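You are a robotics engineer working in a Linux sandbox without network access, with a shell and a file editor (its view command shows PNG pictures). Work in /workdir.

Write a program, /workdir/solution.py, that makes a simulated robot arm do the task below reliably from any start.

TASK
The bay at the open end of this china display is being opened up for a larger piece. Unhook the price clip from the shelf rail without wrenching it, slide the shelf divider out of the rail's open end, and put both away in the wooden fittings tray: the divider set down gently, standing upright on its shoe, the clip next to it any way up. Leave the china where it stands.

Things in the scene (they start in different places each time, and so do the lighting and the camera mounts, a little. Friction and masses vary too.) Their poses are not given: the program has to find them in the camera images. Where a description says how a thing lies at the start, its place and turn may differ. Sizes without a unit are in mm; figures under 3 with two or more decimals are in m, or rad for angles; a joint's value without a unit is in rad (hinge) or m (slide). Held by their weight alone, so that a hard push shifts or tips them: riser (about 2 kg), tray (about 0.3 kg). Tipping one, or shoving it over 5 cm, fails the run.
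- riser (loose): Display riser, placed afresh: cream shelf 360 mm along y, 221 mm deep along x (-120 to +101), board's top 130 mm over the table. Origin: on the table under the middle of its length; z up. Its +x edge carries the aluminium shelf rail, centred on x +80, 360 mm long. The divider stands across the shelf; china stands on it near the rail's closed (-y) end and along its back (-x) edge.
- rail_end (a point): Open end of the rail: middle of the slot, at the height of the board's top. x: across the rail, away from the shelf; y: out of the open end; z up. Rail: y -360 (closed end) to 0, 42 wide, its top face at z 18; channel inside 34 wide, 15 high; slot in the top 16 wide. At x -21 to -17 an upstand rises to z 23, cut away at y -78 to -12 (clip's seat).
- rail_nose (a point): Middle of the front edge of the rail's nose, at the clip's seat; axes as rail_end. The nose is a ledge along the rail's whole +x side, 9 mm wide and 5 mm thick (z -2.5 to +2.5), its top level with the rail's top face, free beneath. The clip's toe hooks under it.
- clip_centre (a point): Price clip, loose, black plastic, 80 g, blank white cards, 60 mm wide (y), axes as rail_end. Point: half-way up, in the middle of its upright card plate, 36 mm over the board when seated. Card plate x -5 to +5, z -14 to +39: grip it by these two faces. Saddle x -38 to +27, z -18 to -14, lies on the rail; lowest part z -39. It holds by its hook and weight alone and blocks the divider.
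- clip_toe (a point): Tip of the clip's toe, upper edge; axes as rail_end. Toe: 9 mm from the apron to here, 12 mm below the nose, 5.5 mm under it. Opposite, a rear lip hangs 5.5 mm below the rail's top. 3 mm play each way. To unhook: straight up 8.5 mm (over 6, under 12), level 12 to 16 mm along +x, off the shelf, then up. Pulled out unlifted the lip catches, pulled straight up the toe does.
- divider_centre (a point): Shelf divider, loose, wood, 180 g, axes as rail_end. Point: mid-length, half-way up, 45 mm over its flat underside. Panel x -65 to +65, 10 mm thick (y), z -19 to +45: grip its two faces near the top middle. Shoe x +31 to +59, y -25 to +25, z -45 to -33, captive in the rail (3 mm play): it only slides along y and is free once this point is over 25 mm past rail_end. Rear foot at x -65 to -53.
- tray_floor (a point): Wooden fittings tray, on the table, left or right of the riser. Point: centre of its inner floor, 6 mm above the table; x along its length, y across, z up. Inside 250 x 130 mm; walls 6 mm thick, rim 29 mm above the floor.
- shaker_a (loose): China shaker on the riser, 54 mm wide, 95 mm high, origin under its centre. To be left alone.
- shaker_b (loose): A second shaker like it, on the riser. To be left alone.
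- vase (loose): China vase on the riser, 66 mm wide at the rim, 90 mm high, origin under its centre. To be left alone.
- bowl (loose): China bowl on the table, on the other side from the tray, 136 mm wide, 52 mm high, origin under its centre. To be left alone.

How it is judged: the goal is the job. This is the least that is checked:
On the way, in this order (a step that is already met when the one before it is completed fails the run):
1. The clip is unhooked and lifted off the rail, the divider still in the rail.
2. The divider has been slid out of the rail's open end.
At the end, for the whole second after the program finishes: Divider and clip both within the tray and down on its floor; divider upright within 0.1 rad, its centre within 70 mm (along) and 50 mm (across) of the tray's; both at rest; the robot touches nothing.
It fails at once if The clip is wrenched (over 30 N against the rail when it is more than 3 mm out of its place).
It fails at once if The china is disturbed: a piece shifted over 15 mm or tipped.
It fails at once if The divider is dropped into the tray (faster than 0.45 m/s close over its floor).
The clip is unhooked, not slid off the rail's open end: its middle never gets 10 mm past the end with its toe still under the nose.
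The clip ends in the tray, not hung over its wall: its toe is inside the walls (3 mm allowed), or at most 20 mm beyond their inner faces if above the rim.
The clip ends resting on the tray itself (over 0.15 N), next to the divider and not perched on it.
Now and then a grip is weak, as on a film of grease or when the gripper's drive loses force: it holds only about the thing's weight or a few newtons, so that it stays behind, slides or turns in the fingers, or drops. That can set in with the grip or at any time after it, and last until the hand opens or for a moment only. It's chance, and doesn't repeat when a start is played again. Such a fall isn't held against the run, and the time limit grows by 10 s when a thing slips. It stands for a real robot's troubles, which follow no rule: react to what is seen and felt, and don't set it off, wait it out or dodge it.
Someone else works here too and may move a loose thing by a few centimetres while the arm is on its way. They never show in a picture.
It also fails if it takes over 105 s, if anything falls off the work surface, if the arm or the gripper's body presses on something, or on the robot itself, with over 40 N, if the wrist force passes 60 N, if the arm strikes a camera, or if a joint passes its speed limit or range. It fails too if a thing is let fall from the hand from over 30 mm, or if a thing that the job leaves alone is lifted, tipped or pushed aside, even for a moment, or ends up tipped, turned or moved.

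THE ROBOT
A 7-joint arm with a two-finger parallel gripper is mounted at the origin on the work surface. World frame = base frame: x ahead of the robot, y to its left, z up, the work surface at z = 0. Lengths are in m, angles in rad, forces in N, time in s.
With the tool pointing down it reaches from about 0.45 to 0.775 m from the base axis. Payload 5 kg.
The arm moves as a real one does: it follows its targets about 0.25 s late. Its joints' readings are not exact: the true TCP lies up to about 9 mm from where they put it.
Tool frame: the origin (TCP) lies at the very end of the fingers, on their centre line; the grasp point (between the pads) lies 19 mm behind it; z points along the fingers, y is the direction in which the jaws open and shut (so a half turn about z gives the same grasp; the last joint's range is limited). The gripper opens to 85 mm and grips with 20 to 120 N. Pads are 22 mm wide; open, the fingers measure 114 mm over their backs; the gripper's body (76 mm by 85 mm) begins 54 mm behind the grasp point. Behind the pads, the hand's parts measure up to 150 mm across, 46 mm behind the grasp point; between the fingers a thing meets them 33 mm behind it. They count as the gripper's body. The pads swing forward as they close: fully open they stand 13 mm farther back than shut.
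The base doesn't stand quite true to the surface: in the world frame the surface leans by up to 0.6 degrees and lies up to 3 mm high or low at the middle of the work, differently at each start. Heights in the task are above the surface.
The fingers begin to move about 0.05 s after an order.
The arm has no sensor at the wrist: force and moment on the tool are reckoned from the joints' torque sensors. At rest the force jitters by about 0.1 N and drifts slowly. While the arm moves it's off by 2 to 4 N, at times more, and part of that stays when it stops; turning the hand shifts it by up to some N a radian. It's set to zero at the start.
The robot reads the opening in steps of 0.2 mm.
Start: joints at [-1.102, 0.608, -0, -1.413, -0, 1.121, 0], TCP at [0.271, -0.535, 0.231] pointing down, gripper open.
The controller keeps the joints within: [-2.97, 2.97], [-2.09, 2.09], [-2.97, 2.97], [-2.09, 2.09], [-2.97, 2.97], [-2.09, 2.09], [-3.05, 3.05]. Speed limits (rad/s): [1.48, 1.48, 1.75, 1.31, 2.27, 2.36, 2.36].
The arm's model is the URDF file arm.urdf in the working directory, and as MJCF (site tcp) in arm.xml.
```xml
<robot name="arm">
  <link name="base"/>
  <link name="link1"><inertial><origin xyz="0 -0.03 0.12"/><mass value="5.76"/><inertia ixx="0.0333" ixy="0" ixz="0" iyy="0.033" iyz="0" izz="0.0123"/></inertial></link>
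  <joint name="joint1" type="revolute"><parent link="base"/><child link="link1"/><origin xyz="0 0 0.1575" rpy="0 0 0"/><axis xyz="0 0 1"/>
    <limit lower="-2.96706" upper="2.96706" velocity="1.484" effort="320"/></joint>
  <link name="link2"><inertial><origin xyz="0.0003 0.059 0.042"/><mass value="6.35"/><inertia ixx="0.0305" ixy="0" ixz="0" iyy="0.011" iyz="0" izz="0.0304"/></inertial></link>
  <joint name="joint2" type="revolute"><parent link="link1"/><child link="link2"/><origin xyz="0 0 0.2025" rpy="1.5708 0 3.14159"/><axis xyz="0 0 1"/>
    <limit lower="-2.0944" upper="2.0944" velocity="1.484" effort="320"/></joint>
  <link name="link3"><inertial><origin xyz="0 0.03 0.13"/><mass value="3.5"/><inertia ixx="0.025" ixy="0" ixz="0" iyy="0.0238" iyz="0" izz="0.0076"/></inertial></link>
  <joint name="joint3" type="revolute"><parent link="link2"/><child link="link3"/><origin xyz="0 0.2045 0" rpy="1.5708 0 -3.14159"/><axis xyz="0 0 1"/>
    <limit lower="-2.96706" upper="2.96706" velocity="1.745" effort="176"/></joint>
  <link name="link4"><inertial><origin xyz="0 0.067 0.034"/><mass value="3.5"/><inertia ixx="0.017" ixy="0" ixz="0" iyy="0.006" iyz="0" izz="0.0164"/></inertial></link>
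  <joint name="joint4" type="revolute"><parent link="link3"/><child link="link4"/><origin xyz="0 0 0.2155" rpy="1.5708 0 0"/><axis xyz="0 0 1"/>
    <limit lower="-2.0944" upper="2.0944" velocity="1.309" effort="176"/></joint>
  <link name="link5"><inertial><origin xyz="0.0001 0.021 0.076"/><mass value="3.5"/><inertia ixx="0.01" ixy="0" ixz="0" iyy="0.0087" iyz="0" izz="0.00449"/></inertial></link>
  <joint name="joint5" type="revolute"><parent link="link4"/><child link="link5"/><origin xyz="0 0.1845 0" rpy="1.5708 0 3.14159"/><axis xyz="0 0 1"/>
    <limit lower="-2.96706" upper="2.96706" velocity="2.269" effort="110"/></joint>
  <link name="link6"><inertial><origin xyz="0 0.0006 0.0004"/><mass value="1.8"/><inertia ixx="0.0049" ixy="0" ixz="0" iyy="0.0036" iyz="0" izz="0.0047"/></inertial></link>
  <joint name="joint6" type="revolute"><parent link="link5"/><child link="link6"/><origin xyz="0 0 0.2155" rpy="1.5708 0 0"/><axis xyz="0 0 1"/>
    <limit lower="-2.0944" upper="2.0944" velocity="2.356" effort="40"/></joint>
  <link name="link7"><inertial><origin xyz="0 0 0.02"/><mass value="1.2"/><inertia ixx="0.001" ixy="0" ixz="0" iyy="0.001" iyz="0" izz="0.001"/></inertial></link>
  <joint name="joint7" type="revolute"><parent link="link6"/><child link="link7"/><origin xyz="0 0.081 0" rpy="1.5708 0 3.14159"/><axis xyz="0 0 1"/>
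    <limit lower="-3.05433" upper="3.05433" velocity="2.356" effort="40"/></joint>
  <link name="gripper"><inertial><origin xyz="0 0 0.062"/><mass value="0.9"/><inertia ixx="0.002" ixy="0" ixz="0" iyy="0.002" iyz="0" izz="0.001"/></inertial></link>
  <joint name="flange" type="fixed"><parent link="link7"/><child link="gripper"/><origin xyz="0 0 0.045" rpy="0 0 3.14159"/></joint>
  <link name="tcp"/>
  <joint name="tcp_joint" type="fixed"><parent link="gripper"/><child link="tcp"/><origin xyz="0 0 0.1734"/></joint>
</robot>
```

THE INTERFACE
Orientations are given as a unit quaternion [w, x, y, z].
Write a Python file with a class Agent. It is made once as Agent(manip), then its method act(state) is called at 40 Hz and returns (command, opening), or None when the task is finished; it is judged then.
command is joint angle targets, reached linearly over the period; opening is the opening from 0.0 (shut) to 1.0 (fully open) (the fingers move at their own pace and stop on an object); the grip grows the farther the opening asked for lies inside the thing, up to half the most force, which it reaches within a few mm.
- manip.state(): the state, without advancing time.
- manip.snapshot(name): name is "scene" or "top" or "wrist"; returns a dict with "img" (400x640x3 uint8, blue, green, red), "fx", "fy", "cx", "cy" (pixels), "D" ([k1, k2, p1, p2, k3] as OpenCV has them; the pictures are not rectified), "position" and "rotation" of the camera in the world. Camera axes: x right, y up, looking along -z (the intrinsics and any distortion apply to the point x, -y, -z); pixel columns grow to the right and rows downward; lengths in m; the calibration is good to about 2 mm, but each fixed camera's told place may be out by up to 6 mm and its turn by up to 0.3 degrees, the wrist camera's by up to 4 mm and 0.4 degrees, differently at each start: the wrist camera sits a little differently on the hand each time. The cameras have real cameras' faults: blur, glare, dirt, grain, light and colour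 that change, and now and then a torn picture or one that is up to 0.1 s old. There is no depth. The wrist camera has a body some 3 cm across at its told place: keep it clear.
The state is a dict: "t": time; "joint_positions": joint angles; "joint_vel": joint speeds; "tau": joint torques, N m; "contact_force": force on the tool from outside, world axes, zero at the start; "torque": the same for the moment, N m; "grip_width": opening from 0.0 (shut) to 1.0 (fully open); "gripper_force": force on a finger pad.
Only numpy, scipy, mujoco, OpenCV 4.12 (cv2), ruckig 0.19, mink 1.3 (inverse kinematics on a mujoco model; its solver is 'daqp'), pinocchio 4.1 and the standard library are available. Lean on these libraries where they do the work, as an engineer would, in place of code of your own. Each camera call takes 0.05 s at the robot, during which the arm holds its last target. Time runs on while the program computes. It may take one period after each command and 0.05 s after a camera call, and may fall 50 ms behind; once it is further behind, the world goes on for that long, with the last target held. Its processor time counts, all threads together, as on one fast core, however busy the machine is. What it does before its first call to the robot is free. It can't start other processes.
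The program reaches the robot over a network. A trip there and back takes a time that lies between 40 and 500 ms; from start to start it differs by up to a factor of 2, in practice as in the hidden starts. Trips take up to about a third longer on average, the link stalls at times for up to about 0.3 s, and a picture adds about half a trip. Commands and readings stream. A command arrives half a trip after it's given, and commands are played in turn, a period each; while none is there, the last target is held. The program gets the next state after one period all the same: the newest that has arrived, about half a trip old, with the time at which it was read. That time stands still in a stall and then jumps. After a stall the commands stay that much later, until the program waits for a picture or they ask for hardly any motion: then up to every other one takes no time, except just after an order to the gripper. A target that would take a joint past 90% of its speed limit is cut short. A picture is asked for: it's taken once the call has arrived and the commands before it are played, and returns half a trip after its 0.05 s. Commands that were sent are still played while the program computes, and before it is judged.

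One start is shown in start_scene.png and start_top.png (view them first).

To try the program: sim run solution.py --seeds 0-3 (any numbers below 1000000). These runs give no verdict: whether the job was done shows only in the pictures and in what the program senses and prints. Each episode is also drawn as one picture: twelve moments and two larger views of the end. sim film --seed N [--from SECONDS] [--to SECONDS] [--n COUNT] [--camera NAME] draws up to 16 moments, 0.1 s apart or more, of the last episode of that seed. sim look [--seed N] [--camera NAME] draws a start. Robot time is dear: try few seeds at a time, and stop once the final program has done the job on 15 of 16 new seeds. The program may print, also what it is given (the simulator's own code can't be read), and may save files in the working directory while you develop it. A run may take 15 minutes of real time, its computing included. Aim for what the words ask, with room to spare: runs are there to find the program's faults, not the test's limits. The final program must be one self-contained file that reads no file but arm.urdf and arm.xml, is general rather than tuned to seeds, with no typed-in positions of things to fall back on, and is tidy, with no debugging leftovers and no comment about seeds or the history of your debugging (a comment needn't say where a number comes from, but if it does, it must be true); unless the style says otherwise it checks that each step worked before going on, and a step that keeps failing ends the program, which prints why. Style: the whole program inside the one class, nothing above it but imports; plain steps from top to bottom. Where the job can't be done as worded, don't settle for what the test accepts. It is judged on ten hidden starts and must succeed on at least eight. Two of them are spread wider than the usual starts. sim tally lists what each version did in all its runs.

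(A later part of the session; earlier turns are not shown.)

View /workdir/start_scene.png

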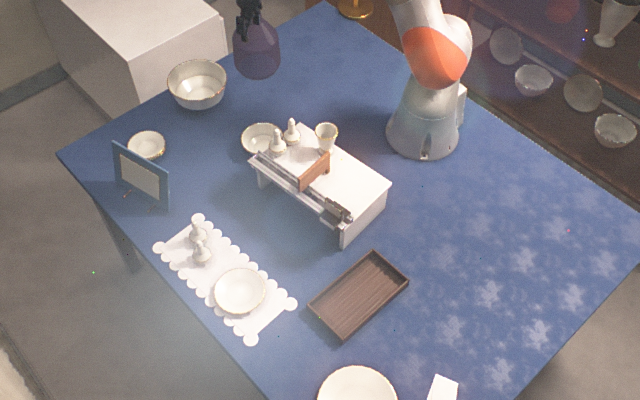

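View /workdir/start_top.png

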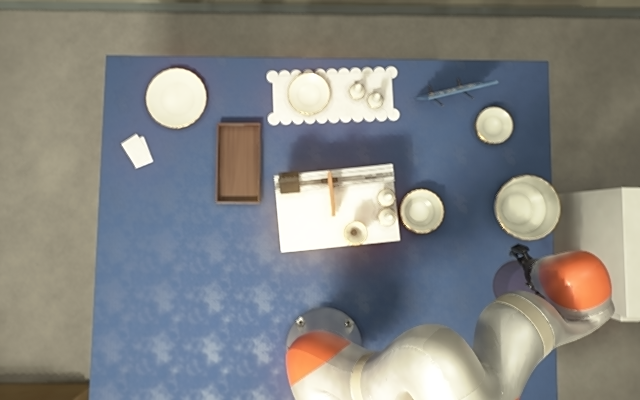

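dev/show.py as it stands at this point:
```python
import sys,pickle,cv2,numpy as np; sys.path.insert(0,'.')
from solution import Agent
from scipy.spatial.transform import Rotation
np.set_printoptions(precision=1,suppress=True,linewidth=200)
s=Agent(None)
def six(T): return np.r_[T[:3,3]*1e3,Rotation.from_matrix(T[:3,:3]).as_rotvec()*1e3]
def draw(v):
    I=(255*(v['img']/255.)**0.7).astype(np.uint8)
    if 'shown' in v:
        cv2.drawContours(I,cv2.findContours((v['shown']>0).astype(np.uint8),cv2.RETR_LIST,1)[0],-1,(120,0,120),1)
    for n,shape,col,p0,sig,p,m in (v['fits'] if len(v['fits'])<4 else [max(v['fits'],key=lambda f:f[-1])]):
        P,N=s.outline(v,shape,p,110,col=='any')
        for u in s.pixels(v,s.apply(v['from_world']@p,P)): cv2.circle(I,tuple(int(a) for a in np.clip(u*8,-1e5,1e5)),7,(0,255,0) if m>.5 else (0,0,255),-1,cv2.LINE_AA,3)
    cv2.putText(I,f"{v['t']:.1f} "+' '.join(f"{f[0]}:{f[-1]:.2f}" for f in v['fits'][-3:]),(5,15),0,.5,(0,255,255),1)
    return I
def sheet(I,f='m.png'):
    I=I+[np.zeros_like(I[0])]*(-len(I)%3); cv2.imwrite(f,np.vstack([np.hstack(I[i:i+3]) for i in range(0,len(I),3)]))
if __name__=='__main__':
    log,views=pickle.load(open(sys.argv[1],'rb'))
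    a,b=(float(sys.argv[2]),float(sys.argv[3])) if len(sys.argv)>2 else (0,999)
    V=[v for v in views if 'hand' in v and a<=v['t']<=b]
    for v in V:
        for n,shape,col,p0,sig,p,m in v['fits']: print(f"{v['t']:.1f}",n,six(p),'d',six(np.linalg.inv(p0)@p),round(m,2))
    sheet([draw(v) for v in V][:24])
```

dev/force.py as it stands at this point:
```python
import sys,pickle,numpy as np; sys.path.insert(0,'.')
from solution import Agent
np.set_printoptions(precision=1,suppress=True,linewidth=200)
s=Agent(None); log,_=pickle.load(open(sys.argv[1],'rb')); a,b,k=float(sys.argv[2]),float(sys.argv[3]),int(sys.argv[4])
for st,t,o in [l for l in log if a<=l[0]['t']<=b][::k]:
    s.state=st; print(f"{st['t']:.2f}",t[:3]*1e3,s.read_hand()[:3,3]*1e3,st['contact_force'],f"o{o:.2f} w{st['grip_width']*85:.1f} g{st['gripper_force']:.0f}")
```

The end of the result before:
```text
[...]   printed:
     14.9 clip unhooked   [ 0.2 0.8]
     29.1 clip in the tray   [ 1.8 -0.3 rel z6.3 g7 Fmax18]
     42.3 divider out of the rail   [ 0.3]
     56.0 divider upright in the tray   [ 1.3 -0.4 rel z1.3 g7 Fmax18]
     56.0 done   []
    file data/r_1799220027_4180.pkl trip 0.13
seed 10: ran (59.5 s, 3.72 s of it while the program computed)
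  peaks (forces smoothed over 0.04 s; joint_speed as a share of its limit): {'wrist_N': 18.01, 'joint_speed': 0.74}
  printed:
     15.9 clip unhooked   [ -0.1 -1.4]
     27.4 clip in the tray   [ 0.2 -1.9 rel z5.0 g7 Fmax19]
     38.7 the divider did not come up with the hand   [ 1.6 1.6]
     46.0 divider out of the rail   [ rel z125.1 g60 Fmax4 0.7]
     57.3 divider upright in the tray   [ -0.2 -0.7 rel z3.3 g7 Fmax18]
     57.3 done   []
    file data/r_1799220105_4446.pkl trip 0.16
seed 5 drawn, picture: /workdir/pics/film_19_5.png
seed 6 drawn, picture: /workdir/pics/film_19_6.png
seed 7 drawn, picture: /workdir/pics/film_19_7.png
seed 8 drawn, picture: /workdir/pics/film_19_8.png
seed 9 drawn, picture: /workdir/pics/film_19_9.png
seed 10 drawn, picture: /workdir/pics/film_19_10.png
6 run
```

```bash
cd /workdir; f=data/r_1799219873_4453.pkl; python dev/show.py $f 7 30; cp m.png m1.png; python dev/force.py $f 12 19 6; f=data/r_1799220105_4446.pkl; python dev/show.py $f 31 45; python dev/force.py $f 32.5 39 8
```

View /workdir/m1.png

View /workdir/m.png

```text
8.1 CLIP [569.4 211.6 161.2   0.    0.  -43.2] d [-0.6  0.7 -4.6  0.   0.   0.7] 0.79
8.1 CLIP [569.4 211.6 161.2   0.    0.  -42.6] d [-0.6  1.7 -4.6  0.   0.   1.3] 0.78
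9.9 CLIP [568.9 211.4 163.1  10.4  -0.3 -43.4] d [-0.5 -0.3 -2.9 10.3 -0.   0.5] 0.76
9.9 CLIP [568.9 211.4 162.9   8.9  -0.3 -43.9] d [-0.5  0.1  1.  33.8  0.  -0. ] 0.76
9.9 CLIP [568.8 211.4 162.9   9.7  -0.3 -43.2] d [-0.1 -0.  -0.1 -0.7  0.   0.3] 0.76
11.4 CLIP [568.9 211.3 171.9  10.9  -0.1 -41.3] d [ 0.1 -0.   0.3  1.3  0.   1.9] 0.75
11.4 CLIP [568.9 211.3 172.   10.7  -0.1 -41.3] d [ 0.1 -0.   2.3  1.1  0.   1.9] 0.74
11.4 CLIP [568.9 211.3 172.   10.4  -0.1 -39.8] d [ 0.  -0.   0.1 -0.4  0.   1.5] 0.72
13.5 CLIP [581.9 210.9 172.3  15.6  -0.2 -42.6] d [-0.4 -0.1 -2.5 15.6 -0.   1.3] 0.63
13.5 CLIP [581.9 210.1 172.   -4.4   0.2 -42.9] d [-0.4 -0.6  3.2 20.6 -0.   1.1] 0.63
13.5 CLIP [581.9 210.9 172.2  15.8  -0.2 -41.2] d [-0.1  0.  -0.1  0.3  0.   1.4] 0.63
15.5 CLIP [582.  211.  192.3  17.4  -0.3 -41.4] d [ 0.1  0.   0.1  1.6 -0.  -0.2] 0.7
15.5 CLIP [582.  211.  192.2  17.7  -0.3 -41.4] d [ 0.1  0.1  2.1  1.9 -0.  -0.2] 0.7
15.5 CLIP [582.  211.  192.3  18.   -0.3 -41.7] d [ 0.   0.   0.1  0.5 -0.  -0.3] 0.7
18.3 CLIP [580.1 210.8 165.6   0.    0.  -49.2] d [ 0.7 -0.3 -5.7  0.   0.  -5.2] 0.46
18.3 CLIP [573.3 211.  167.    0.    0.  -41.9] d [-0.1  1.6 -4.3  0.   0.   2.1] 0.44
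18.7 CLIP [579.8 211.  165.    0.    0.  -43.5] d [ 0.5 -0.1 -6.3  0.   0.   0.4] 0.46
18.7 CLIP [573.5 210.8 167.4   0.    0.  -41.2] d [-1.9  1.4 -3.9  0.   0.   2.8] 0.46
19.1 CLIP [580.  210.8 165.6   0.    0.  -46.3] d [ 0.6 -0.3 -5.7  0.   0.  -2.4] 0.46
19.1 CLIP [573.9 211.  166.    0.    0.  -47.4] d [-1.4  1.7 -5.3  0.   0.  -3.5] 0.41
19.4 CLIP [580.  210.8 165.3   0.    0.  -50. ] d [ 0.7 -0.4 -6.   0.   0.  -6.1] 0.47
19.4 CLIP [574.  211.1 165.    0.    0.  -54.4] d [ -1.4   1.7  -6.3   0.    0.  -10.5] 0.45
12.00 [574.9 211.4 172.8] [570.5 211.5 172.8] [-1.7 -0.8 -0.9] o0.00 w9.4 g59
12.15 [576.6 211.3 172.8] [572.1 211.4 172.7] [-1.8 -1.3 -0.9] o0.00 w9.4 g59
12.30 [578.4 211.2 172.8] [573.8 211.4 172.8] [-2.2 -1.5 -0.5] o0.00 w9.4 g59
12.45 [580.2 211.1 172.8] [575.6 211.3 172.8] [-2.5 -1.8  0.6] o0.00 w9.4 g59
12.60 [582.  211.  172.8] [577.4 211.2 172.8] [-1.4 -2.1  0.8] o0.00 w9.4 g59
12.75 [582.4 211.  172.8] [579.2 211.2 172.8] [-1.5 -2.5 -0.2] o0.00 w9.4 g59
12.90 [582.4 211.  172.8] [580.9 211.1 172.8] [-1.1 -1.5 -0.5] o0.00 w9.7 g15
13.05 [582.4 211.  172.8] [581.9 211.  172.8] [-0.8 -1.6 -0.8] o0.00 w9.7 g15
13.20 [582.4 211.  172.8] [582.2 211.  172.8] [-1.  -1.6 -1.1] o0.00 w9.7 g15
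13.67 [582.4 211.  173.7] [582.4 211.  172.8] [-0.9 -1.8 -0.9] o0.00 w9.7 g15
13.82 [582.4 211.  176.7] [582.3 211.  172.8] [-0.9 -1.9 -1. ] o0.00 w9.7 g15
13.97 [582.4 211.  179.7] [582.3 211.  173.3] [-0.8 -2.  -1.5] o0.00 w9.7 g15
14.12 [582.4 211.  182.7] [582.3 211.  175.3] [ 0.  -1.6 -2. ] o0.00 w9.7 g15
14.28 [582.4 211.  185.7] [582.4 211.  178. ] [ 0.2 -1.5 -2.8] o0.00 w9.7 g15
14.43 [582.4 211.  188.7] [582.4 211.  180.9] [ 0.2 -0.8 -2. ] o0.00 w9.7 g15
14.57 [582.4 211.  191.7] [582.4 211.  183.9] [-0.3 -1.1 -2. ] o0.00 w9.7 g15
14.72 [582.4 211.  192.8] [582.4 211.  186.9] [ 0.1 -1.2 -1.1] o0.00 w9.7 g15
14.88 [582.4 211.  192.8] [582.4 211.  189.8] [ 0.3 -0.9 -0.4] o0.00 w9.7 g15
15.02 [582.4 211.  192.8] [582.4 211.  191.7] [ 0.5 -0.8 -0.9] o0.00 w9.7 g15
15.18 [582.4 211.  192.8] [582.3 211.  192.4] [ 0.4 -1.1 -1.2] o0.00 w9.7 g15
15.69 [582.4 211.  192.7] [582.4 211.  192.8] [ 0.8 -1.1 -0.8] o0.00 w9.7 g15
15.84 [581.8 211.  189. ] [582.4 211.  192.8] [ 0.9 -0.8 -1. ] o0.00 w9.7 g15
15.99 [581.1 211.1 184.5] [582.3 211.1 192.5] [ 1.  -1.1 -0.8] o0.00 w9.7 g15
16.14 [580.4 211.1 180.1] [582.  211.1 190.4] [ 0.6 -1.1  0.7] o0.00 w9.7 g15
16.29 [579.7 211.1 175.6] [581.4 211.1 186.7] [ 0.5 -1.6  1.2] o0.00 w9.7 g15
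16.44 [579.4 211.2 173.3] [580.8 211.1 182.5] [ 0.6 -1.5  2. ] o0.00 w9.7 g15
16.59 [579.4 211.2 173.3] [580.1 211.1 178.1] [ 1.  -0.5  0.4] o0.24 w9.7 g15
16.74 [579.4 211.2 173.3] [579.7 211.1 175. ] [ 2.6 -1.8  1.6] o0.40 w15.7 g0
16.89 [579.4 211.2 173.3] [579.4 211.2 173.8] [ 1.6 -2.1  1.4] o0.55 w28.6 g0
17.04 [579.4 211.2 173.3] [579.4 211.2 173.4] [ 1.4 -2.1  1.4] o0.60 w41.7 g0
17.05 [579.4 211.2 173.3] [579.4 211.2 173.5] [ 1.5 -2.   1.5] o0.60 w42.5 g0
17.34 [579.4 211.2 171. ] [579.4 211.2 173.3] [ 1.5 -2.   1.4] o0.60 w51.1 g0
17.49 [579.4 211.2 169.3] [579.4 211.1 173.3] [ 1.7 -1.9  1.3] o0.60 w51.1 g0
17.64 [579.4 211.2 169.3] [579.4 211.2 173.2] [ 1.3 -1.9  1.5] o0.60 w51.1 g0
17.79 [579.4 211.2 169.3] [579.4 211.1 171.7] [ 1.3 -2.   1.2] o0.60 w51.1 g0
17.94 [579.4 211.2 169.3] [579.4 211.1 170.2] [ 1.2 -1.7  0.8] o0.60 w51.1 g0
18.45 [579.4 211.2 169.3] [579.4 211.2 169.3] [ 0.9 -1.8  1.2] o0.60 w51.1 g0
31.1 RISER [ 585.5  119.5  126.1    0.     0.  -112.4] d [-1.   0.6 -2.   0.   0.  17.7] 0.7
31.1 RISER [ 585.5  119.5  126.1    0.     0.  -112.3] d [  5.    0.5  -2.    0.    0.  -18.3] 0.7
31.1 PANEL [ 523.9  -29.1  171.4    0.     0.  -114.3] d [ 0.4  0.5  0.4  0.   0.  -1.9] 0.92
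33.2 PANEL [ 523.5  -29.7  170.8    0.     0.  -113.7] d [ 0.1 -0.6 -0.3  0.   0.  -1.3] 0.85
33.2 PANEL [ 523.5  -29.7  170.8    0.     0.  -113.7] d [ 0.1  0.4 -0.3  0.   0.  -1.3] 0.86
37.3 PANEL [ 536.    94.8  174.8    2.1   37.9 -113.3] d [-1.3 -0.   2.6 -0.  37.8 -0.9] 0.95
37.3 PANEL [ 535.9   94.8  174.8    2.3   41.3 -113.4] d [-0.9 -0.   2.5  0.  16.3 -1.1] 0.93
37.3 PANEL [ 535.8   94.8  174.9    2.4   43.5 -113.9] d [-0.2  0.   0.1  0.   5.6 -0.7] 0.9
38.6 PANEL [ 535.8   94.9  175.4    2.4   42.5 -114.6] d [ 0.  -0.  -1.5  0.  -1.1 -0.7] 0.95
38.6 PANEL [ 535.8   94.9  175.     2.3   40.6 -114.5] d [-0.6 -0.   2.2 -0.  22.1 -0.6] 0.95
38.6 PANEL [ 535.8   94.9  175.2    2.4   42.9 -115.1] d [-0.   0.  -0.2  0.   0.5 -0.5] 0.93
39.0 PANEL [ 535.8   94.9  175.4    2.4   41.9 -114.8] d [ 0.1  0.  -1.5  0.  -1.7 -0.9] 0.93
39.0 PANEL [ 535.9   94.9  175.     2.2   39.1 -114.6] d [-0.5 -0.   2.2 -0.  20.5 -0.7] 0.94
39.0 PANEL [ 535.8   95.   175.3    2.4   42.1 -115.4] d [-0.   0.  -0.1  0.   0.2 -0.6] 0.95
40.9 PANEL [ 537.2   94.2  172.1    0.     0.  -108.7] d [-0.1 -0.5  1.1  0.   0.   3.6] 0.86
40.9 PANEL [ 537.2   94.2  172.1    0.     0.  -108.5] d [-0.1  0.5  1.1  0.   0.   3.9] 0.86
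43.1 PANEL [ 536.    94.8  174.6    1.8   33.  -112.4] d [-1.3 -0.1  2.9 -0.  32.9 -0.1] 0.94
43.1 PANEL [ 535.6   94.9  175.3    2.5   44.7 -112.4] d [-1.3 -0.1  3.5  0.  19.6 -0. ] 0.91
43.1 PANEL [ 535.5   94.9  175.6    2.6   46.9 -112.4] d [-0.6  0.   0.9 -0.  13.9  0.1] 0.9
44.3 PANEL [ 535.5   94.8  177.1    2.6   46.6 -112.7] d [-0.  -0.1 -0.5  0.  -0.3 -0.3] 0.9
44.3 PANEL [ 535.5   94.8  177.1    2.6   46.6 -112.7] d [-0.  -0.1 -0.5  0.  -0.3 -0.3] 0.9
44.3 PANEL [ 535.5   94.8  176.9    2.6   46.4 -112.8] d [ 0.  -0.  -0.1  0.  -0.2 -0.2] 0.9
32.50 [526.4 -29.3 176.1] [526.7 -29.3 195.8] [-1.3 -1.7 -0. ] o0.50 w42.5 g0
32.68 [526.4 -29.3 176.1] [526.5 -29.3 181.5] [-2.  -1.4  1.7] o0.50 w42.5 g0
32.90 [526.4 -29.4 176.1] [526.4 -29.4 177. ] [-2.  -1.6  2.7] o0.50 w42.5 g0
33.46 [526.4 -30.  176.1] [526.4 -29.3 176.1] [-2.2 -1.7  2.7] o0.50 w42.5 g0
33.67 [526.4 -30.  176.1] [526.4 -29.6 176.1] [-1.7 -1.7  2.6] o0.50 w42.5 g0
33.87 [526.4 -30.  176.1] [526.4 -29.9 176.1] [-1.8 -2.   2.6] o0.00 w42.5 g0
34.07 [526.4 -30.  176.1] [526.4 -30.  176.1] [-1.8 -1.8  2.3] o0.00 w26.8 g0
34.27 [526.4 -30.  176.1] [526.4 -30.  176.2] [-1.9 -2.1  5.9] o0.00 w9.4 g58
34.47 [526.5 -29.  176.1] [526.4 -30.  176.1] [-1.2 -2.   3.2] o0.00 w9.7 g16
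34.67 [527.9 -16.6 176.2] [526.4 -30.  176.1] [-1.6 -2.1  3.5] o0.00 w9.7 g12
34.86 [529.4  -2.7 176.3] [526.6 -27.6 176.1] [-1.5 -3.7  2.7] o0.00 w9.7 g12
35.06 [531.   11.2 176.5] [527.8 -17.6 176.2] [-1.4 -4.1  0. ] o0.00 w9.7 g12
35.27 [532.6  25.1 176.6] [529.3  -3.9 176.3] [-0.8 -3.6 -0.6] o0.00 w9.7 g12
35.47 [534.1  39.  176.7] [530.9   9.8 176.4] [-2.  -3.7 -0.2] o0.00 w9.7 g12
35.67 [535.7  52.9 176.9] [532.5  23.7 176.6] [ 0.2 -3.1 -0.9] o0.00 w9.7 g12
35.86 [537.3  66.8 177. ] [534.   37.  176.7] [-0.2 -3.2 -0.1] o0.00 w9.7 g12
36.07 [538.8  80.7 177.1] [535.6  51.5 176.8] [-0.5 -3.  -0.6] o0.00 w9.7 g12
36.27 [540.3  93.3 177.3] [537.2  65.4 177. ] [-1.3 -3.6 -0.2] o0.00 w9.7 g12
36.47 [540.4  94.4 177.3] [538.7  79.3 177.1] [-1.2 -4.4 -0.1] o0.00 w9.7 g12
36.67 [540.4  94.4 177.3] [539.9  90.1 177.2] [-1.7 -2.8 -0.2] o0.00 w9.7 g12
36.87 [540.4  94.4 177.3] [540.2  93.5 177.2] [-0.6 -3.6  0.2] o0.00 w9.7 g12
37.61 [540.4  94.4 178.5] [540.4  94.4 177.2] [-0.8 -3.5  0.6] o0.00 w9.7 g12
37.80 [540.4  94.4 179.3] [540.4  94.4 177.3] [-1.1 -3.6  0.5] o0.00 w9.7 g12
38.01 [540.4  94.4 179.3] [540.4  94.4 178.4] [-0.7 -2.6 -0.3] o0.00 w9.7 g12
38.20 [540.4  94.4 179.3] [540.3  94.4 179. ] [-1.3 -2.6 -1.3] o0.00 w9.2 g60
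```

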